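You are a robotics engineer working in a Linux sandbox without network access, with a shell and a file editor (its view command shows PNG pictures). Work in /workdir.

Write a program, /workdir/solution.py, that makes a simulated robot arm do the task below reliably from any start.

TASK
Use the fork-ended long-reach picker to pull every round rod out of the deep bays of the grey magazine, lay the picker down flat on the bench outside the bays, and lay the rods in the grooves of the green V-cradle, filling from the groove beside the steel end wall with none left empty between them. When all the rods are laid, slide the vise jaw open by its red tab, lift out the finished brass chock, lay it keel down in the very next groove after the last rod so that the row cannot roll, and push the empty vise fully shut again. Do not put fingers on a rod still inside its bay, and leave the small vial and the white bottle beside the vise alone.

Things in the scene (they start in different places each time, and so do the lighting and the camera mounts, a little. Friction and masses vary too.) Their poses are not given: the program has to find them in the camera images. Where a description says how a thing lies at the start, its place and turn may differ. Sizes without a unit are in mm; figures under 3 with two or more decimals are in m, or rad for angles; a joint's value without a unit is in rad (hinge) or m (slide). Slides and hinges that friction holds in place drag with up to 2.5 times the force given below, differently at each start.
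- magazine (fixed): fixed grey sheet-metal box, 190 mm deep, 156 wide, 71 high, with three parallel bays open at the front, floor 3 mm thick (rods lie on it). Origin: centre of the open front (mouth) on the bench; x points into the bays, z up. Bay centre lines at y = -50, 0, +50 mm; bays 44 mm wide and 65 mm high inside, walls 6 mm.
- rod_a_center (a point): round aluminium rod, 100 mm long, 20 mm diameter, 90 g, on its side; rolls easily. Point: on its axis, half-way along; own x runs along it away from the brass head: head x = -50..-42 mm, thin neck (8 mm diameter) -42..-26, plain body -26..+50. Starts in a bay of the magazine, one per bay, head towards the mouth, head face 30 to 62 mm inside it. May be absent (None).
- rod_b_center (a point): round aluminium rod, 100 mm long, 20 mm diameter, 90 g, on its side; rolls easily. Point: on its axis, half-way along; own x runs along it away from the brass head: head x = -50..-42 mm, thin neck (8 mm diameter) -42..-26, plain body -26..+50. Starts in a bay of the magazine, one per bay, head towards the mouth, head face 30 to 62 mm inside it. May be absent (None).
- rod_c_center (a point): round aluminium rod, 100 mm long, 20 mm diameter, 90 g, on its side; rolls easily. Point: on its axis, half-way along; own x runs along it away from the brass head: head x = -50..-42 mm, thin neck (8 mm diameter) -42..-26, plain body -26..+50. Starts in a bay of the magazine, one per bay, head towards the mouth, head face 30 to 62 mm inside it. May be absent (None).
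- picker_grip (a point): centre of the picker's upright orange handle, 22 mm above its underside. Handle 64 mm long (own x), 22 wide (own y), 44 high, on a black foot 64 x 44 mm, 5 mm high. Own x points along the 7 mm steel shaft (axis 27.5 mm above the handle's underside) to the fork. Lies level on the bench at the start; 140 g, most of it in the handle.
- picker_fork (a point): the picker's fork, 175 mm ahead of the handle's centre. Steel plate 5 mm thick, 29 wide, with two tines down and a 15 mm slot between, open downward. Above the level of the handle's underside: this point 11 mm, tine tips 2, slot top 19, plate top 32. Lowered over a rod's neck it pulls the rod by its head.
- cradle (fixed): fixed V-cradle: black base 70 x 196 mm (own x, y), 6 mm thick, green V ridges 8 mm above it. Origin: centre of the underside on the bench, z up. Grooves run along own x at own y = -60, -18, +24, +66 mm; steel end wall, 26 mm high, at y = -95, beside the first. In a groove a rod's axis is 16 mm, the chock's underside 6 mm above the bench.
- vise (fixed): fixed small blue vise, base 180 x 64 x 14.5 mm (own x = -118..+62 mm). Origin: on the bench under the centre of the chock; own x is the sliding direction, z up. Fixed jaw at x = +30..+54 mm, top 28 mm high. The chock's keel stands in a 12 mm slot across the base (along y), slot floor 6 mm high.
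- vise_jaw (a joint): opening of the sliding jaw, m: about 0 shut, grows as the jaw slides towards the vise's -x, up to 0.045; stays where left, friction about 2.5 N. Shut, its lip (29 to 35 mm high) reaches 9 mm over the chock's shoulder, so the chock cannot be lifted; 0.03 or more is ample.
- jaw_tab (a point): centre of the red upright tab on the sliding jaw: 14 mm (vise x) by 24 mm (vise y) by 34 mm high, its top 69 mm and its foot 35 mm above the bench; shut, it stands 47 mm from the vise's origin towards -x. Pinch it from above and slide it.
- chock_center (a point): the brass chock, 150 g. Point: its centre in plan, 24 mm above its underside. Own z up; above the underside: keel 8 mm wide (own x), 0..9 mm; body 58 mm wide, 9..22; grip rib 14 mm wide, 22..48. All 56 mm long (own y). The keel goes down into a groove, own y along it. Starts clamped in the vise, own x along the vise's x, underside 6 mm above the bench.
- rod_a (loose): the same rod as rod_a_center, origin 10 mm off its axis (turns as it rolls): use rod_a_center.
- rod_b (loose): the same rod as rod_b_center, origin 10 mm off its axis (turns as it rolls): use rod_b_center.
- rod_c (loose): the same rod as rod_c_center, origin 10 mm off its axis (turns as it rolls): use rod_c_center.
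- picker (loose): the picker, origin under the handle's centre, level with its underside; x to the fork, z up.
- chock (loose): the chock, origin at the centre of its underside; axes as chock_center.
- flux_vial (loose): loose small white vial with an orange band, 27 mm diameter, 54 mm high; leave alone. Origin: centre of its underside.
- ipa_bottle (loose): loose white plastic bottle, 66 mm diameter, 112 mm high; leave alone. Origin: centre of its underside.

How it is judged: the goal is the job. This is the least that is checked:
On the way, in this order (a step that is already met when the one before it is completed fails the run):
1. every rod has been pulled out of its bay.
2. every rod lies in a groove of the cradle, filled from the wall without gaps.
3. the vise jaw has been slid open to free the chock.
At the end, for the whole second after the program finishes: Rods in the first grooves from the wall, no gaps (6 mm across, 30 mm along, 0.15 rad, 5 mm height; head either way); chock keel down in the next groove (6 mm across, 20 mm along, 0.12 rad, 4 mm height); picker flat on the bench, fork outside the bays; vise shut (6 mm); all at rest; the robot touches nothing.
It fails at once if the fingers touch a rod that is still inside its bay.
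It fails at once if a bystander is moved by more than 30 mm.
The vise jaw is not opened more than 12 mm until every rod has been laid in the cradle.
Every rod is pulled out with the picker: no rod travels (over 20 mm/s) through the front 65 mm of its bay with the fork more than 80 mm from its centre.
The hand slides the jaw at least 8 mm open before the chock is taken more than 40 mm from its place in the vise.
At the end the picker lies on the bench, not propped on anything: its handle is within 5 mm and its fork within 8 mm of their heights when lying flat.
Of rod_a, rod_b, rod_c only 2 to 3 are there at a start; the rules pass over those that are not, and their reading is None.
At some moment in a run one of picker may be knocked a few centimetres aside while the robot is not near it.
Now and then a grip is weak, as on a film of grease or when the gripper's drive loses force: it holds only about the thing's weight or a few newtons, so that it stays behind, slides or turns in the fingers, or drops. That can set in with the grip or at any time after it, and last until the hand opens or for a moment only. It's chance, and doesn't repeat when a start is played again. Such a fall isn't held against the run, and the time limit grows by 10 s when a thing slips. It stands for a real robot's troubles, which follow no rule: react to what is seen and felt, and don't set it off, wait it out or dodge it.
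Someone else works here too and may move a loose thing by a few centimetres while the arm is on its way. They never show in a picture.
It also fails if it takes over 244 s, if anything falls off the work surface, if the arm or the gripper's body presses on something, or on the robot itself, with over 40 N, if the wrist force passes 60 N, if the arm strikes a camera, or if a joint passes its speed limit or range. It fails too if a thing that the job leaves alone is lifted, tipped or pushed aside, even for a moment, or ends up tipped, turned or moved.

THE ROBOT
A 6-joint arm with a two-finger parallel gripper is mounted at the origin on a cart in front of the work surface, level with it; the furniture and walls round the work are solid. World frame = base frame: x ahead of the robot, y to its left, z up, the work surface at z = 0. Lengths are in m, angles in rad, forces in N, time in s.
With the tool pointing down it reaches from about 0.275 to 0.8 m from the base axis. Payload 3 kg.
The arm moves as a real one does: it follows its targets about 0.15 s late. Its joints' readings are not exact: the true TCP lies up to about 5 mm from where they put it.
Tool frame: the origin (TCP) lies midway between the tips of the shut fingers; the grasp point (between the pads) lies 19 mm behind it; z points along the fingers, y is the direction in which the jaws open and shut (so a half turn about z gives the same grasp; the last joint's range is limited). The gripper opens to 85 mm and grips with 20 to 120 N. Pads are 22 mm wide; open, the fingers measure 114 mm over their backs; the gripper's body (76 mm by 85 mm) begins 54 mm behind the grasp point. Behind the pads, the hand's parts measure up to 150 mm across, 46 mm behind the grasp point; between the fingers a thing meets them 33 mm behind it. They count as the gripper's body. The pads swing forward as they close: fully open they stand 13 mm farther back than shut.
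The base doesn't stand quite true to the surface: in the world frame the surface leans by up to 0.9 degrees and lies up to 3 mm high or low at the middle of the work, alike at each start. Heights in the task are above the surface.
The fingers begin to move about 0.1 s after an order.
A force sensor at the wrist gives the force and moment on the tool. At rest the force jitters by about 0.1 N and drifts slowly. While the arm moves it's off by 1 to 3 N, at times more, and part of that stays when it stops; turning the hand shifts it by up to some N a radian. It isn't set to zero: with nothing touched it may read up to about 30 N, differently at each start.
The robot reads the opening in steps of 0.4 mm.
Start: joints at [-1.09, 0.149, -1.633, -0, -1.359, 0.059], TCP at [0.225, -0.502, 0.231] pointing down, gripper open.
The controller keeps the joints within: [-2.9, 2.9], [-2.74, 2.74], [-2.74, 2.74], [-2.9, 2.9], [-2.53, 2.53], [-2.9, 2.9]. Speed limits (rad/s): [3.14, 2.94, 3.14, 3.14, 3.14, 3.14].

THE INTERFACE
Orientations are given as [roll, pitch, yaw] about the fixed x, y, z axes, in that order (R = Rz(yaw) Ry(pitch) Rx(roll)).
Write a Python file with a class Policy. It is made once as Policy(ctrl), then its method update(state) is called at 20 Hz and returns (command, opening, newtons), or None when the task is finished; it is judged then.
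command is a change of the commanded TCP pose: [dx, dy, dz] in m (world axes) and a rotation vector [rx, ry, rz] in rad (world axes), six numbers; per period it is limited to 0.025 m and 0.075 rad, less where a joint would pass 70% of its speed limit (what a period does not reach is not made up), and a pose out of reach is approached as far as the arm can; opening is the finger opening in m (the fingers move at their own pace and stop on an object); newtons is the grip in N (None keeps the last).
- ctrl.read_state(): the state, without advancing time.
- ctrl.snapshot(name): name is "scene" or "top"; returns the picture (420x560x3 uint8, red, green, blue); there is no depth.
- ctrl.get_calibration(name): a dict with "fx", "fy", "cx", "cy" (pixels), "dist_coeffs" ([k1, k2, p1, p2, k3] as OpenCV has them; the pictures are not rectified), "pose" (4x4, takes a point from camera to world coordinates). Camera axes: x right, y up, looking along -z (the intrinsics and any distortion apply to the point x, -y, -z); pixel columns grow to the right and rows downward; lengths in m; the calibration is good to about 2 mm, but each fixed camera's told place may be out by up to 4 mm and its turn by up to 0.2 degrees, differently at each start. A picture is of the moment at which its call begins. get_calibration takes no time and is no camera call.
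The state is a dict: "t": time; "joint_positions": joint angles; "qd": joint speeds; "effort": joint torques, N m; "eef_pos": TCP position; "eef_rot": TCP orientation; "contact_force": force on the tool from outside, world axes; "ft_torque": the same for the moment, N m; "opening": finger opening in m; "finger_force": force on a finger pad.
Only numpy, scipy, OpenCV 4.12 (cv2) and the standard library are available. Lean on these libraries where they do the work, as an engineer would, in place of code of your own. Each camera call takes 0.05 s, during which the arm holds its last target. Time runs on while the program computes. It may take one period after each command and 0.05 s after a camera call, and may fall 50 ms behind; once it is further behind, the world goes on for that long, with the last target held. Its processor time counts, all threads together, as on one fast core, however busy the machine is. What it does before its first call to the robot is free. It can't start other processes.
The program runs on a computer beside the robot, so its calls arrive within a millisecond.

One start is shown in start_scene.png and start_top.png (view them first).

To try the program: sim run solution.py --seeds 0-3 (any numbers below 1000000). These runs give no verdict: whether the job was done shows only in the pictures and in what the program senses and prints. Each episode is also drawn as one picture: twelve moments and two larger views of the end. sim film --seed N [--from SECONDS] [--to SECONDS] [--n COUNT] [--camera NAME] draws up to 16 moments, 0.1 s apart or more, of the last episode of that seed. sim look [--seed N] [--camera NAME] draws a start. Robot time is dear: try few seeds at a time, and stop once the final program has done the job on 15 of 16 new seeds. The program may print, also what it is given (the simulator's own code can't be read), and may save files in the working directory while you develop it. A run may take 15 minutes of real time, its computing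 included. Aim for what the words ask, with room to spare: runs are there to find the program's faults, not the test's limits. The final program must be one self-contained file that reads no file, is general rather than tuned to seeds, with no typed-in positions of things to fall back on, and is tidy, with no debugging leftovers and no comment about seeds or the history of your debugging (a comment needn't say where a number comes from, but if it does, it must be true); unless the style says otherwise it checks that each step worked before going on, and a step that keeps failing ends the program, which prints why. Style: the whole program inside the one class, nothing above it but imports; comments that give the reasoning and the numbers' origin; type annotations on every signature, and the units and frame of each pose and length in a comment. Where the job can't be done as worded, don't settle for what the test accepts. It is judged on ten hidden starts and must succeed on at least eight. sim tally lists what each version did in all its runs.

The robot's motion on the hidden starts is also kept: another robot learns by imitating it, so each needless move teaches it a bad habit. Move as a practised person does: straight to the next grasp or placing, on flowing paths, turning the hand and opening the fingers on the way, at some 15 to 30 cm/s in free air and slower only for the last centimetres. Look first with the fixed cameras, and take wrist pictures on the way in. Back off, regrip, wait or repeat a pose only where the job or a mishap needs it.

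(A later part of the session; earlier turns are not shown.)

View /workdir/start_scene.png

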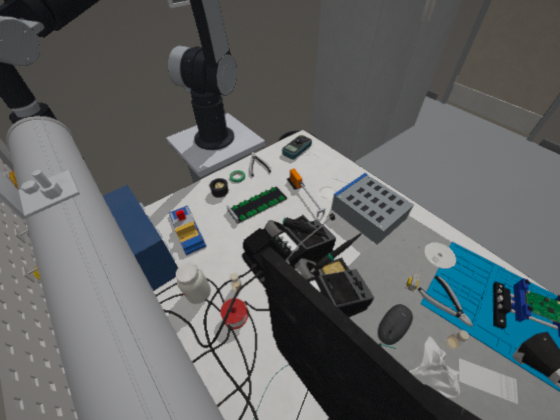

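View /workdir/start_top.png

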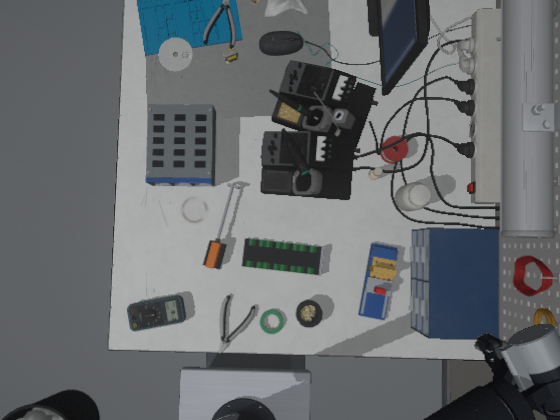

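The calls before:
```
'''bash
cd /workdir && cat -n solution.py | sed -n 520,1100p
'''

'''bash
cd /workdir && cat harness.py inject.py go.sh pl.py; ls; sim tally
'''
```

```text
   520	                raise RuntimeError("the way is blocked")
   521	            self._check_held()
   522	
   523	    def _check_held(self) -> None:
   524	        """Stop and raise if the fingers have closed past the thing they held."""
   525	        if self.held is not None and self.state["opening"] < self.held - 0.006:
   526	            self.goal, self.legs, self.held, self.slipped = self._pose(), [], None, False
   527	            self.stayed = bool(np.linalg.norm(self.goal[:2] - self.source) < 0.015)
   528	            raise RuntimeError("it slipped out of the fingers")
   529	
   530	    def _rise(self, z: float, blend: float = 0.25) -> Steps:
   531	        """Straight up to the TCP height z."""
   532	        yield from self._move([*self.goal[:2], max(z, self.goal[2]), *self.goal[3:]], blend=blend, limit=25.0)
   533	
   534	    def _feel(self, way: np.ndarray, reach: float, speed: float,
   535	              touched: Callable[[np.ndarray, np.ndarray], bool]) -> Steps:
   536	        """Creep up to `reach` along the unit vector `way`; return the pose at a contact, or None.
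   537	
   538	        `touched` is given the rise of the force (N) and of the moment (N m, world axes) over
   539	        the last 0.4 s, which is free of the sensor's offset and drift.
   540	        """
   541	        recent: deque[np.ndarray] = deque(maxlen=8)
   542	        steps = round(max(reach, 0.0) / (speed * self.PERIOD))
   543	        for step in range(steps + 4):  # four more periods for the arm to catch up
   544	            recent.append(np.r_[self.state["contact_force"], self.state["ft_torque"]])
   545	            if step < steps:
   546	                self.goal[:3] += way * reach / steps
   547	            yield
   548	            rise = np.r_[self.state["contact_force"], self.state["ft_torque"]] - np.median(recent, axis=0)
   549	            if step > 1 and touched(rise[:3], rise[3:]):
   550	                self._halt(way)
   551	                return self._pose()
   552	        return None
   553	
   554	    def _grip(self, width: float, newtons: float) -> Steps:
   555	        """Shut the fingers at the end of a leg and check that they hold something this wide."""
   556	        yield from self._wait(0.1)  # with the fingers' own delay, the arm's lag is over
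   557	        self.opening, self.newtons = 0.0, newtons
   558	        yield from self._wait(0.2)
   559	        end, last = self.clock + 1.0, np.inf
   560	        while self.clock < end and abs(last - self.state["opening"]) > 0.0002:
   561	            last = self.state["opening"]
   562	            yield
   563	        if abs(self.state["opening"] - width) > 0.004:
   564	            raise RuntimeError(f"the fingers shut to {1000 * self.state['opening']:.0f} mm, not {1000 * width:.0f}")
   565	        self.held, self.squeeze, self.source = width, self.state["finger_force"], self.goal[:2].copy()
   566	
   567	    def _set_down(self, z: float, hang: float) -> Steps:
   568	        """Lower the held thing, which touches down at the TCP height z.
   569	
   570	        If it has slipped it may touch up to `hang` sooner, and that stretch is done by feel.
   571	        """
   572	        if self.slipped:
   573	            yield from self._move([*self.goal[:2], min(z + hang, self.goal[2]), *self.goal[3:]], 0.08, 0.0, 6.0)
   574	        for above, speed, blend in ((0.012, self.CRUISE, 0.12), (0.0005, 0.028, -0.1)):
   575	            if not self.slipped:
   576	                yield from self._move([*self.goal[:2], z + above, *self.goal[3:]], speed, blend, 6.0, wary=True)
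   577	        if self.slipped:
   578	            yield from self._touch_down(z - 0.003)
   579	        self._check_held()
   580	
   581	    def _touch_down(self, lowest: float) -> Steps:
   582	        """Creep down until something bears, at most to the TCP height `lowest`."""
   583	        yield from self._wait(max((start + duration - self.clock for start, duration, _ in self.legs), default=0.0))
   584	        # The arm's lag presses on for a while: a hard stop takes 3 N for each mm/s, of 60 allowed.
   585	        yield from self._feel(-self.UP, self.goal[2] - lowest, 0.01, lambda force, _: force[2] > 3)
   586	
   587	    def _release(self, opening: float) -> Steps:
   588	        """Open the fingers; by the time a lift begun on return takes effect they are clear."""
   589	        self.opening, self.held, self.slipped = opening, None, False
   590	        yield from self._wait(0.2)
   591	
   592	    def _let_go(self) -> Steps:
   593	        """After a mishap: put down whatever is held, where it is, and free the fingers.
   594	
   595	        Returns whether the mishap left the thing lying below the hand, to be gripped again.
   596	        """
   597	        stayed, self.stayed = self.stayed, False
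   598	        if self.held is not None:
   599	            yield from self._wait(0.2)
   600	            if self.state["contact_force"][2] - self.idle_force[2] < 5:
   601	                yield from self._touch_down(0.003)
   602	        yield from self._release(max(self.state["opening"] + 0.008, 0.028))
   603	        yield from self._wait(0.15)
   604	        return stayed
   605	
   606	    def _stand_back(self) -> Steps:
   607	        """Draw the arm back to the near edge of its reach, out of both cameras' way."""
   608	        yield from self._rise(0.11)
   609	        yield from self._move([0.29, 0.0, 0.13, 0.0, 0.0])
   610	        yield from self._wait(0.4)
   611	
   612	    def _retry(self, name: str, attempt: Callable[[bool], Steps]) -> Steps:
   613	        """Run a stage until it works; it is told whether it follows a mishap."""
   614	        for failures in range(self.TRIES):
   615	            try:
   616	                return (yield from attempt(failures > 0))
   617	            except RuntimeError as reason:
   618	                print(f"{self.state['t']:.1f} s, {name}: {reason}")
   619	        self.goal, self.legs = self._pose(), []
   620	        yield from self._let_go()
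   621	        raise RuntimeError(f"{name} failed {self.TRIES} times")
   622	
   623	    # ---------------------------------------------------------------- the picker
   624	
   625	    def _fork(self, x: float, y: float, z: float, pitch: float = 0.05) -> np.ndarray:
   626	        """The pose that puts the tine tips at (x, y, z) of the magazine's frame.
   627	
   628	        The usual pitch lifts the handle's foot clear of the bench and still keeps the shaft
   629	        under the roof when the fork hops.
   630	        """
   631	        tips = self._frame(*self._at(self.magazine, x, y), z, self.magazine[2], pitch)
   632	        return np.r_[self._apply(tips, -self.tines), self.magazine[2], pitch]
   633	
   634	    def _tips(self, pose: np.ndarray) -> np.ndarray:
   635	        """The tine tips in the magazine's frame, with the hand at a pose."""
   636	        tips = self._apply(self._frame(*pose), self.tines)
   637	        return np.r_[self._within(self.magazine, tips), tips[2]]
   638	
   639	    def _take_picker(self) -> Steps:
   640	        """Grip the handle, looking once more from just above it in case it has been moved."""
   641	        self.opening, self.parked = 0.056, False
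   642	        yield from self._move([*self.picker[:2], 0.085, self.picker[2], 0], blend=0.25)
   643	        seen = self._find_picker(self._look("scene"), self.picker[2])
   644	        # The scene camera is good to about 3 mm and 0.05 rad; the top one is better.
   645	        if np.linalg.norm(seen[:2] - self.picker[:2]) > 0.006 or abs(seen[2] - self.picker[2]) > 0.15:
   646	            self.picker = seen
   647	            yield from self._move([*seen[:2], 0.065, seen[2], 0], blend=0.1)
   648	        yield from self._move([*self.picker[:2], 0.010, self.picker[2], 0], 0.09)  # 5 mm above the foot
   649	        yield from self._grip(0.022, 60.0)
   650	        self._sight_hand()
   651	        # The jaws centre and turn the handle but do not shift it along its length.
   652	        hand = self._pose()
   653	        ahead = self._within(hand[[0, 1, 3]], self.picker)[0]
   654	        self.tines = self._frame(0, 0, 0, 0, -hand[4])[:3, :3] @ [0.175 + ahead, 0, 0.002 - hand[2]]
   655	        yield from self._back_out()
   656	
   657	    def _back_out(self) -> Steps:
   658	        """Lift the picker and draw it back until the fork can swing in front of the mouth."""
   659	        depth, _, z = self._tips(self.goal)
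   660	        hand = self.goal[[0, 1, 3]]
   661	        lift = max((0.008 if depth > -0.005 else 0.025) - z, 0.0)
   662	        yield from self._move([*self._at(hand, min(-0.03 - depth, 0.0), 0), self.goal[2] + lift, *self.goal[3:]],
   663	                              0.12, 0.0 if depth > -0.005 else 0.13)
   664	
   665	    def _fork_down(self, lowest: float) -> Steps:
   666	        """Lower the tine tips to the height `lowest`; return their height at a contact, or None."""
   667	        across = self._frame(0, 0, 0, self.magazine[2])[:3, 1]
   668	        # 0.25 N m is 1.4 N at the fork, and twice the moment's swing as the arm slows.
   669	        contact = yield from self._feel(-self.UP, self._tips(self.goal)[2] - lowest, 0.03,
   670	                                        lambda _, moment: moment @ across < -0.25)
   671	        return None if contact is None else self._tips(contact)[2]
   672	
   673	    def _probe_bay(self, bay: float) -> Steps:
   674	        """Push the bay's rod to the back wall; return the fork's depth there, None if empty.
   675	
   676	        The head face is then 84 mm in (190 less the wall and the rod), deeper than any rod
   677	        starts. The tips run 5 mm above the floor, so the tines meet the head's face.
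   678	        """
   679	        inward, across = self._frame(0, 0, 0, self.magazine[2])[:3, :2].T
   680	        # The first bay is reached from the right, so the base joint has to reverse at its mouth.
   681	        # It sticks for a moment, which carries the fork 1 to 5 mm to the left.
   682	        entry = bay - 0.0025 * (bay == self.BAYS[0])
   683	        for x, z, blend in ((-0.025, max(self._tips(self.goal)[2], 0.008), 0.2), (-0.012, 0.008, 0.0)):
   684	            if not self.slipped:
   685	                yield from self._move(self._fork(x, entry, z), blend=blend, wary=True)
   686	        if self.slipped:
   687	            raise RuntimeError("the picker has shifted in the fingers")
   688	        if self.sightings < 2:
   689	            yield from self._wait(0.1)
   690	            self._sight_hand()
   691	        yield from self._move(self._fork(0.006, entry, 0.008), 0.04, 0.18, 6.0)  # gently past the mouth
   692	        yield from self._move(self._fork(0.074, bay, 0.008), 0.09, 0.08, 6.0)
   693	        # The sensor sits 0.16 m above the fork, so its moment feels 1.2 N far above its noise.
   694	        contact = yield from self._feel(inward, 0.021, 0.02, lambda _, moment: moment @ across > 0.2)
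   695	        if contact is not None:
   696	            return self._tips(contact)[0]
   697	        # A picker that gives way in the fingers would feel nothing either: prove it on the floor.
   698	        floor = yield from self._fork_down(-0.001)
   699	        if floor is None or floor > 0.006 or self.slipped:
   700	            raise RuntimeError("the picker has shifted in the fingers")
   701	        yield from self._move(self._fork(0.088, bay, 0.012), blend=0.12)
   702	        yield from self._move(self._fork(-0.025, bay, 0.012), 0.15, 0.08)
   703	        return None
   704	
   705	    def _draw_rod(self, neck: float, lane: float) -> Steps:
   706	        """Drop the fork over a neck at (neck, lane) of the magazine's frame and draw the rod out."""
   707	        yield from self._move(self._fork(neck, lane, 0.029), blend=0.05)  # 6 mm over the head
   708	        # A rod that lies off centre takes a tine on its neck; the head still stands 6 mm higher.
   709	        stop = yield from self._fork_down(0.006)
   710	        z = 0.006 if stop is None else stop + 0.001
   711	        if z > 0.020:
   712	            raise RuntimeError("the fork came down on the rod, not in its neck")
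   713	        # The head drops 3 mm as the rod's centre crosses the floor's edge, so the fork follows.
   714	        # The handle rises on the way, to pass over low things behind it.
   715	        for x, drop, pitch, blend in ((-0.015, 0.0, 0.05, 0.4), (-0.05, 0.003, 0.09, 0.18)):
   716	            if x < neck:
   717	                yield from self._move(self._fork(x, lane, z - drop, pitch), 0.11, blend)
   718	        yield from self._move(self._fork(-0.112, lane, z - 0.003, 0.17), 0.09)  # tail 24 mm clear
   719	        yield from self._wait(0.15)  # the rod comes to rest in the slot, or it would roll on
   720	        yield from self._move(self._fork(-0.109, lane, 0.032, 0.14), blend=0.05)
   721	
   722	    def _park_picker(self, room: float) -> Steps:
   723	        """Lay the picker down at the nearest place with this much room round it."""
   724	        hand, z = self.goal[[0, 1, 3]], 0.002 - self.tines[2]
   725	        place = self._choose_parking(np.r_[self._at(hand, self.tines[0] - 0.175, 0), hand[2]], room)
   726	        over = np.r_[self._at(place, 0.175 - self.tines[0], 0), place[2]]
   727	        if np.linalg.norm(over[:2] - hand[:2]) + 0.175 * abs(over[2] - hand[2]) > 0.04:  # over the rods
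   728	            yield from self._rise(self.goal[2] + 0.04 - self._tips(self.goal)[2], 0.2)
   729	        yield from self._move([*over[:2], self.goal[2], over[2], 0], blend=0.2)
   730	        yield from self._set_down(z, 0.035)
   731	        yield from self._release(0.045)
   732	        self.picker, self.parked = place, True
   733	
   734	    def _recover_picker(self) -> Steps:
   735	        """After a mishap: get the picker out of the bays and out of the hand, to be gripped afresh."""
   736	        if self.held is not None:
   737	            self.slipped = True
   738	            try:
   739	                yield from self._back_out()
   740	                yield from self._park_picker(0.012)
   741	            except RuntimeError as reason:
   742	                print(f"{self.state['t']:.1f} s, putting the picker down: {reason}")
   743	        if self.parked or (yield from self._let_go()):
   744	            yield from self._rise(0.085, 0.1)
   745	            return
   746	        yield from self._stand_back()
   747	        # In the hand it is turned no more than -0.6 to +1.5 rad from the bays' way.
   748	        self.picker = self._find_picker(self._look("top"), self.magazine[2] + 0.45)
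   749	
   750	    def _take_stock(self) -> None:
   751	        """Find the rods that are out of their bays, wholly or in part.
   752	
   753	        A bay is forgotten, and so probed again, if its rod is not to be seen.
   754	        """
   755	        top = self._look("top")
   756	        heads = [self._within(self.magazine, head) for head in self._find_heads(top)]
< truncated lines 238-256 >
...)
   776	            yield from self._rise(self.goal[2] + 0.032 - self._tips(self.goal)[2], 0.05)
   777	            yield from self._move(self._fork(min(neck, -0.025), lane, 0.032), blend=0.1)
   778	            yield from self._draw_rod(neck, lane)
   779	        for bay in self.BAYS:
   780	            if bay in self.probed:
   781	                continue
   782	            depth = yield from self._probe_bay(bay)
   783	            self.probed[bay] = depth is not None
   784	            if depth is not None:
   785	                yield from self._move(self._fork(depth - 0.003, bay, 0.029), blend=0.05)
   786	                # The neck's middle is 16 mm behind the head's face, the plate's 2.5 before it.
   787	                yield from self._draw_rod(depth + 0.018, bay)
   788	        yield from self._park_picker(0.05)  # enough room to outlast a knock
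   789	        self._take_stock()
   790	        if self.stuck or len(self.probed) < len(self.BAYS):
   791	            raise RuntimeError("not every rod has come out")
   792	
   793	    # ---------------------------------------------------------------- the rods
   794	
   795	    def _groove(self, number: int) -> np.ndarray:
   796	        """Place of the middle of a groove, counted from the wall."""
   797	        return np.r_[self._at(self.cradle, 0, self.GROOVES[number]), self.cradle[2]]
   798	
   799	    def _sort_rods(self, rods: list[np.ndarray]) -> None:
   800	        """Tell the rods that lie well in one of the grooves to be filled from the others."""
   801	        self.loose, self.laid = [], {}
   802	        for rod in rods:
   803	            for number in range(self.count):
   804	                along, across = np.abs(self._within(self._groove(number), rod))
   805	                askew = abs(self._nearest(rod[2], self.cradle[2]) - self.cradle[2])
   806	                if along < 0.02 and across < 0.005 and askew < 0.1:
   807	                    self.laid[number] = rod
   808	                    break
   809	            else:
   810	                self.loose.append(rod)
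   811	
   812	    def _gap(self, rod: np.ndarray) -> float:
   813	        """Free width beside a rod, where the pads go, up to its nearest loose neighbour."""
   814	        gaps = [0.03]
   815	        for other in self.loose:
   816	            if other is not rod:
   817	                axis = np.array([self._within(rod, self._at(other, x, 0)) for x in np.arange(-0.05, 0.051, 0.01)])
   818	                gaps += list(np.abs(axis[np.abs(axis[:, 0]) < 0.016, 1]) - 0.02)
   819	        return min(gaps)
   820	
   821	    def _lay_rod(self) -> Steps:
   822	        """Carry one loose rod to the first free groove."""
   823	        number = min(set(range(self.count)) - set(self.laid))
   824	        groove = self._groove(number)
   825	        # The nearest first, which also clears the cradle of strays, unless it is hemmed in.
   826	        rod = min(self.loose, key=lambda rod: np.linalg.norm(rod[:2] - groove[:2]) + 0.1 * (self._gap(rod) < 0.012))
   827	        gap = self._gap(rod)
   828	        floor = 0.006 if self._on_cradle(rod) else 0.0
   829	        ahead, aside = np.abs(self._within(self.magazine, rod))
   830	        stray = ahead > 0.11 or aside > 0.085  # it may lie on or against anything
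   831	        yaw = self._nearest(rod[2], groove[2])
   832	        # The way between the magazine and the cradle bends round the tall things beyond the cradle.
   833	        corner = np.array([min(rod[0], groove[0] + 0.04), (rod[1] + max(groove[1], min(rod[1], 0.06))) / 2])
   834	
   835	        yield from self._rise(0.065, 0.2)  # over the picker's 44 mm handle
   836	        if self.goal[1] < corner[1] - 0.08:
   837	            yield from self._move([*corner, self.goal[2], (self.goal[3] + yaw) / 2, 0], blend=0.45)
   838	        self.opening = 0.02 + np.clip(gap - 0.008, 0.006, 0.016)  # fingertips midway in the gap
   839	        yield from self._move([*rod[:2], 0.075 if stray else 0.055, yaw, 0], blend=0.15)
   840	        # Someone may have moved it. If the top camera overrules this doubt, it is not raised again.
   841	        doubted = np.linalg.norm(rod[:2] - self.doubt) < 0.004
   842	        if not stray and not doubted and not self._head_stays(self._look("scene"), rod, 0.01):
   843	            self.doubt = rod[:2]
   844	            raise RuntimeError("the rod is no longer where it was")
   845	        yield from self._move([*rod[:2], 0.05 if stray else 0.026, yaw, 0], blend=0.1)
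   846	        if stray or gap < 0.012:  # a fingertip may land on a ridge or a neighbour
   847	            yield from self._touch_down(floor + 0.003)
   848	        else:
   849	            yield from self._move([*rod[:2], 0.003, yaw, 0], 0.05, limit=8.0)
   850	        yield from self._grip(0.02, 22.0)
   851	        self.slipped = stray  # how high a stray lay is not known
   852	        seat = min(self._pose()[2] - floor, 0.006) + 0.006  # the rod rests on the cradle's 6 mm base
   853	
   854	        yield from self._rise(0.06, 0.2)
   855	        if rod[1] > groove[1] + 0.08:
   856	            yield from self._move([*corner, self.goal[2], (yaw + groove[2]) / 2, 0], blend=0.45)
   857	        yield from self._move([*groove[:2], self.goal[2], groove[2], 0], blend=0.2)
   858	        yield from self._set_down(seat, 0.014)
   859	        yield from self._release(0.028)  # the next rod, or the wall, is 32 mm from this groove
   860	        self.laid[number] = groove + [0, 0, rod[2] - yaw]
   861	        self.loose = [other for other in self.loose if other is not rod]
   862	
   863	        if self.loose:  # they may have rolled; any that the arm now hides keep their last place
   864	            seen = self._find_rods(self._look("top"))
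   865	            for index, old in enumerate(self.loose):
   866	                self.loose[index] = next((new for new in seen if np.linalg.norm(new[:2] - old[:2]) < 0.015), old)
   867	
   868	    def _recount(self) -> Steps:
   869	        """After a mishap: clear the view and find all the rods anew; return the top view."""
   870	        yield from self._stand_back()
   871	        yield from self._wait(0.5)  # a dropped rod rolls on for a moment
   872	        top = self._look("top")
   873	        self._sort_rods(self._find_rods(top))
   874	        return top
   875	
   876	    def _lay_rods(self) -> Steps:
   877	        while len(self.laid) < self.count:
   878	            if not self.loose:
   879	                raise RuntimeError("a rod is not to be seen")
   880	            yield from self._lay_rod()
   881	
   882	    def _check_row(self, scene: View) -> None:
   883	        if sum(self._head_stays(scene, rod, 0.016) for rod in self.laid.values()) < self.count:
   884	            raise RuntimeError("a rod is not in its groove")
   885	
   886	    def _fill_cradle(self, again: bool) -> Steps:
   887	        """Lay the rods, and check the row from above the vise's tab before that is touched."""
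   888	        if again and not (yield from self._let_go()):
   889	            yield from self._recount()
   890	        unchecked = len(self.laid) < self.count  # the top camera's word outranks the scene camera's
   891	        yield from self._lay_rods()
   892	        yield from self._over_tab(self.TAB - 0.001)
   893	        if unchecked:
   894	            self._check_row(self._look("scene"))
   895	
   896	    # ---------------------------------------------------------------- the vise and the chock
   897	
   898	    def _in_vise(self, x: float, z: float) -> np.ndarray:
   899	        """The pose at (x, 0, z) of the vise's frame, jaws along its x, the narrow way for the hand."""
   900	        return np.r_[self._at(self.vise, x, 0), z, self._nearest(self.vise[2] + np.pi / 2, -np.pi / 2), 0]
   901	
   902	    def _over_tab(self, x: float) -> Steps:
   903	        """To just above the 69 mm tab at vise x, the fingers ready to go down on both sides of it."""
   904	        yield from self._rise(0.085)
   905	        self.opening = 0.030
   906	        yield from self._move(self._in_vise(x, 0.085), blend=0.17)
   907	
   908	    def _find_tab(self) -> float:
   909	        """Vise x of the red tab, by the scene camera, with the hand above it or away."""
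   910	        x, y = self.vise[:2]
   911	        area = (x - 0.14, x + 0.14, y - 0.14, y + 0.14)
   912	        for place, size, _ in self._blobs(self._tint(self._plan(self._look("scene"), 0.055, area), "red"), area):
   913	            along, across = self._within(self.vise, place)
   914	            if size > 1.5e-4 and abs(across) < 0.02:
   915	                return along
   916	        raise RuntimeError("the vise's tab is not to be seen")
   917	
   918	    def _open_vise(self, again: bool) -> Steps:
   919	        """Pinch the tab front and back, so that the pull does not rest on friction, and slide it."""
   920	        tab = self.TAB - 0.001  # an error then nudges the jaw open rather than against its stop
   921	        if again:
   922	            yield from self._release(0.030)
   923	            yield from self._rise(0.1, 0.0)
   924	            tab = self._find_tab()
   925	            yield from self._over_tab(tab)
   926	        yield from self._move(self._in_vise(tab, 0.045), 0.08, limit=8.0)
   927	        yield from self._grip(0.014, 20.0)
   928	        self.goal[2] += 0.002  # the closing pads press down, and the arm dips as it draws in
   929	        yield from self._move(self._in_vise(self.TAB - self.STROKE, self.goal[2]), 0.05, -0.1, 25.0)
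   930	        if abs(self.state["opening"] - 0.014) > 0.004:
   931	            raise RuntimeError("the jaw has not followed the fingers")
   932	        yield from self._release(0.030)
   933	
   934	    def _chock_lies_at(self, view: View, seat: np.ndarray) -> bool:
   935	        """Whether the chock is seen level on a seat, a place whose yaw runs along the keel."""
   936	        place, quality = self._fit(self._only_brass(view), self.CHOCK, seat + [0, 0, np.pi / 2], 1.0,
   937	                                   self._frame(0, 0, 0.006))
   938	        along, across = np.abs(self._within(seat, place))
   939	        return quality > 0.7 and along < 0.012 and across < 0.005 and abs(place[2] - np.pi / 2 - seat[2]) < 0.1
   940	
   941	    def _carry_chock(self, fallen: np.ndarray | None) -> Steps:
   942	        """Carry the chock by its rib, from the vise or the place `fallen`, to the groove after the last rod."""
   943	        groove = self._groove(self.count)
   944	        stray = fallen is not None
   945	        place = fallen if stray else self.vise
   946	        yaw = self._nearest(place[2] + np.pi / 2, -np.pi / 4)
   947	        yield from self._rise(0.082, 0.15)  # over the tab
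   948	        yield from self._move([*place[:2], 0.082, yaw, 0], blend=0.18)
   949	        self.opening = 0.046 if stray else 0.034
   950	        if stray:  # leaning, or on top of the rods: go down until the fingers meet its shoulders
   951	            yield from self._move([*place[:2], 0.055, yaw, 0], 0.08, limit=8.0)
   952	            yield from self._touch_down(0.027)
   953	        else:
   954	            yield from self._move([*place[:2], 0.033, yaw, 0], 0.08, limit=8.0)  # 5 mm over the shoulders
   955	        yield from self._grip(0.014, 26.0)
   956	        self.slipped = stray
   957	        seat = 0.029 if stray else self._pose()[2]  # the slot's floor is as high as the cradle's
   958	
   959	        # 40 mm up clears the wall and the rods even if the rib has crept in the fingers.
   960	        yield from self._rise(self.goal[2] + 0.04, 0.1)
   961	        yield from self._move([*groove[:2], self.goal[2], groove[2], 0], blend=0.2)
   962	        yield from self._set_down(seat, 0.024)
   963	        yield from self._release(0.030)
   964	
   965	    def _lay_chock(self, again: bool) -> Steps:
   966	        """Put the chock in its groove and check the whole row on the way back to the vise."""
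   967	        slot, fallen = self.vise - [0, 0, np.pi / 2], None
   968	        if again and not ((yield from self._let_go()) and self._chock_lies_at(self._look("scene"), slot)):
   969	            top = yield from self._recount()
   970	            if self._chock_lies_at(top, self._groove(self.count)):
   971	                yield from self._lay_rods()
   972	                return
   973	            if not self._chock_lies_at(top, slot):
   974	                fallen = self._find_chock(top, self._look("scene"))
   975	            if fallen is None or not self._on_cradle(fallen):  # else it is in the way of rods it has scattered
   976	                yield from self._lay_rods()
   977	        yield from self._carry_chock(fallen)
   978	        yield from self._over_tab(self.TAB - self.STROKE)
   979	        scene = self._look("scene")
   980	        if not self._chock_lies_at(scene, self._groove(self.count)):
   981	            raise RuntimeError("the chock is not in its groove")
   982	        self._check_row(scene)
   983	
   984	    def _shut_vise(self, again: bool) -> Steps:
   985	        """Push the tab home with the inside of the rear finger, and lift the hand clear."""
   986	        tab = self.TAB - self.STROKE
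   987	        if again:
   988	            yield from self._rise(0.1, 0.0)
   989	            tab = self._find_tab()
   990	        yield from self._over_tab(tab)
   991	        yield from self._move(self._in_vise(tab, 0.045), 0.08, 0.07, 8.0)
   992	        home = self.TAB + 0.008  # the hand leads by half the fingers' play: (30 - 14) / 2 mm
   993	        yield from self._move(self._in_vise(home - 0.006, 0.045), 0.06, 0.06, 25.0)
   994	        way = self._frame(0, 0, 0, self.vise[2])[:3, 0]
   995	        # The slide drags with up to 6.3 N, so only more than that is its stop.
   996	        stop = yield from self._feel(way, 0.014, 0.015,
   997	                                     lambda *_: (self.idle_force - self.state["contact_force"]) @ way > 9)
   998	        yield from self._move(self._in_vise(self.TAB + 0.002, 0.047), blend=0.08)
   999	        yield from self._rise(0.11, 0.0)
  1000	        yield from self._wait(0.2)
  1001	        if stop is None or self._within(self.vise, stop)[0] < home - 0.005 or self._find_tab() < self.TAB - 0.005:
  1002	            raise RuntimeError("the jaw is not shut")
  1003	
  1004	    def _job(self) -> Steps:
  1005	        self._survey()
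  1006	        yield from self._retry("emptying the bays", self._empty_bays)
  1007	        yield from self._retry("laying the rods", self._fill_cradle)
  1008	        yield from self._retry("opening the vise", self._open_vise)
  1009	        yield from self._retry("laying the chock", self._lay_chock)
  1010	        yield from self._retry("shutting the vise", self._shut_vise)
  1011	        print(f"Done: {self.count} rods and the chock are in the cradle, and the vise is shut.")
```

```text


import pickle, time, os
class Policy(Policy):
    POST = True
    def __init__(s, ctrl):
        s._dir='/workdir/data/run/%d'%time.time_ns(); os.makedirs(s._dir); s._log=[]; s._n=0
        np.set_printoptions(precision=1,suppress=True)
        class C:
            def read_state(c): return ctrl.read_state()
            def get_calibration(c,n): return ctrl.get_calibration(n)
            def snapshot(c,n):
                im=ctrl.snapshot(n); s._n+=1
                pickle.dump((n,im,ctrl.get_calibration(n),s.state,s.arm,dict(s.shift),s._tag()),open(s._dir+'/p%03d.pkl'%s._n,'wb')); return im
        super().__init__(C()); s._f=open(s._dir+'/log.pkl','wb'); print(s._dir)
    def _tag(s):
        import sys; f=sys._getframe(); n=[]
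        while f: n.append(f.f_code.co_name); f=f.f_back
        return '/'.join(x for x in n[2:5])
    def update(s,st):
        was=s.slipped; r=super().update(st)
        if s.slipped and not was: print('[slip %.1f w%.0f ff %.0f/%.0f]'%(st['t'],(s.held or 0)*1e3,st['finger_force'],s.squeeze),end=' ')
        g=s.job; n=[]
        while g is not None and g.gi_frame is not None: n.append('%s:%d'%(g.gi_code.co_name,g.gi_frame.f_lineno)); g=g.gi_yieldfrom
        n=[x for x in n if x.split(':')[0] not in('_move','_wait','_rise','_feel','_grip','_release','_touch_down')]
        pickle.dump((st,s._pose(),s._apply(np.linalg.inv(s.arm),s.sent[0]),s.idle_force.copy(),n[-1] if n else ''),s._f); s._f.flush()
        return r
    def _sight_hand(s):
        g=s.goal.copy(); super()._sight_hand(); print('sight',(s.goal-g)[:2]*1e3,end='; ')
    def _feel(s,way,*a):
        r=yield from super()._feel(way,*a)
        if r is None: print('-',end='; ')
        elif s.held==0.022: print('tips',s._tips(r)*1e3,end='; ')
        else: print('feel',r[:3]*1e3,s._within(s.vise,r)*1e3,end='; ')
        return r
    def _find_tab(s):
        r=super()._find_tab(); print('tab %.1f'%(r*1e3),end='; '); return r
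    def _chock_lies_at(s,v,g):
        p,q=s._fit(s._only_brass(v),s.CHOCK,g+[0,0,np.pi/2],1.,s._frame(0,0,.006)); print('chock',s._within(g,p)*1e3,'%.3f q%.2f'%(p[2]-np.pi/2-g[2],q),end='; ')
        return super()._chock_lies_at(v,g)
    def _job(s):
        yield from super()._job()
        print('T',round(s.state['t'],1))
        if s.POST:
            yield from s._stand_back(); top=s._look('top'); s._chock_lies_at(top,s._groove(s.count))
            for r in s._find_rods(top): print('rod',s._within(s.cradle,r)*1e3,'%.2f'%(r[2]-s.cradle[2]),end='; ')
            print()


class Policy(Policy):
    """Development only: opens the fingers once or more in mid-carry to rehearse drops."""
    def __init__(s,ctrl):
        super().__init__(ctrl); r=np.random.default_rng(); s._t0=None; s._open=0
        s._plan_={0.022:r.uniform(1.0,18), 0.02:r.uniform(0.7,2.0), 0.014:r.uniform(1.2,2.3)}
        print('inject',s._plan_)
    def update(s,st):
        r=super().update(st)
        if r is None: return r
        if s.held is None: s._t0=None
        elif s._t0 is None: s._t0=st['t']
        elif s.held in s._plan_ and st['t']-s._t0>s._plan_[s.held]:
            del s._plan_[s.held]; s._open=5; s._w=s.held; print('[DROP %.1f]'%st['t'],s._pose()*1e3)
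        if s._open: s._open-=1; return r[0],s._w+0.012,r[2]
        return r
#!/bin/bash
cd /workdir; cat solution.py harness.py $2 > dev.py; sim run dev.py --seeds $1
import pickle,sys,glob,numpy as np
np.set_printoptions(precision=1,suppress=True,linewidth=220)
def read(d):
    f=open(glob.glob('/workdir/data/run/*%s/log.pkl'%d)[0],'rb'); L=[]
    try:
        while 1: L.append(pickle.load(f))
    except EOFError: return L
if __name__=='__main__':
  L=read(sys.argv[1])
  if len(sys.argv)==2:
    import itertools
    for tag,g in itertools.groupby(L,lambda r:r[4]):
        g=list(g); F=np.array([r[0]['contact_force']-r[3] for r in g]); k=np.linalg.norm(F,axis=1).argmax()
        print('%.2f %.2f %-20s'%(g[0][0]['t'],g[-1][0]['t']-g[0][0]['t']+.05,tag),g[-1][1][:3]*1e3,'F',F[k] if np.linalg.norm(F[k])>5 else '')
  else:
    for st,m,c,f,tag in L:
        if float(sys.argv[2])<=st['t']<=float(sys.argv[3]): print('%.2f %-18s'%(st['t'],tag),m*1e3,'c-m',(c-m[:3])*1e3,'F',st['contact_force']-f,'T',(st['ft_torque']-L[0][0]['ft_torque'])*10,'%.1f %.0f'%(st['opening']*1e3,st['finger_force']))
a.png
b.png
cap.py
core.py
data
dev.py
exp1.py
exp2.py
go.sh
harness.py
holds.py
inject.py
lib.py
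per.py
pics
pl.py
sol_t.py
solution.py
start_scene.png
start_top.png
t1.py
t2.py
t3.py
t4.py
t5.py
t6.py
t7.py
touch.py
v.py
version 1, cap.py: 20 runs, on seeds 0-19; peak wrist force 0 N, highest fall 0 mm, largest shift of a thing to be left alone 0 mm
version 2, touch.py: 3 runs, on seeds 1-3; peak wrist force 60 N, highest fall 0 mm, largest shift of a thing to be left alone 0 mm
version 3, exp1.py: 3 runs, on seeds 1-3; peak wrist force 81 N, highest fall 0 mm, largest shift of a thing to be left alone 0 mm
version 4, exp2.py: 6 runs, on seeds 1-6; peak wrist force 62 N, highest fall 0 mm, largest shift of a thing to be left alone 0 mm
version 5, dev.py: 4 runs, on seeds 1-4; peak wrist force 46 N, highest fall 0 mm, largest shift of a thing to be left alone 0 mm
version 6, dev.py: 8 runs, on seeds 5-12; peak wrist force 54 N, highest fall 5 mm, largest shift of a thing to be left alone 0 mm
version 7, dev.py: 8 runs, on seeds 6-13; peak wrist force 68 N, highest fall 4 mm, largest shift of a thing to be left alone 0 mm
version 8, dev.py: 8 runs, on seeds 14-21; peak wrist force 63 N, highest fall 41 mm, largest shift of a thing to be left alone 0 mm
The program as it stands hasn't run.
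```

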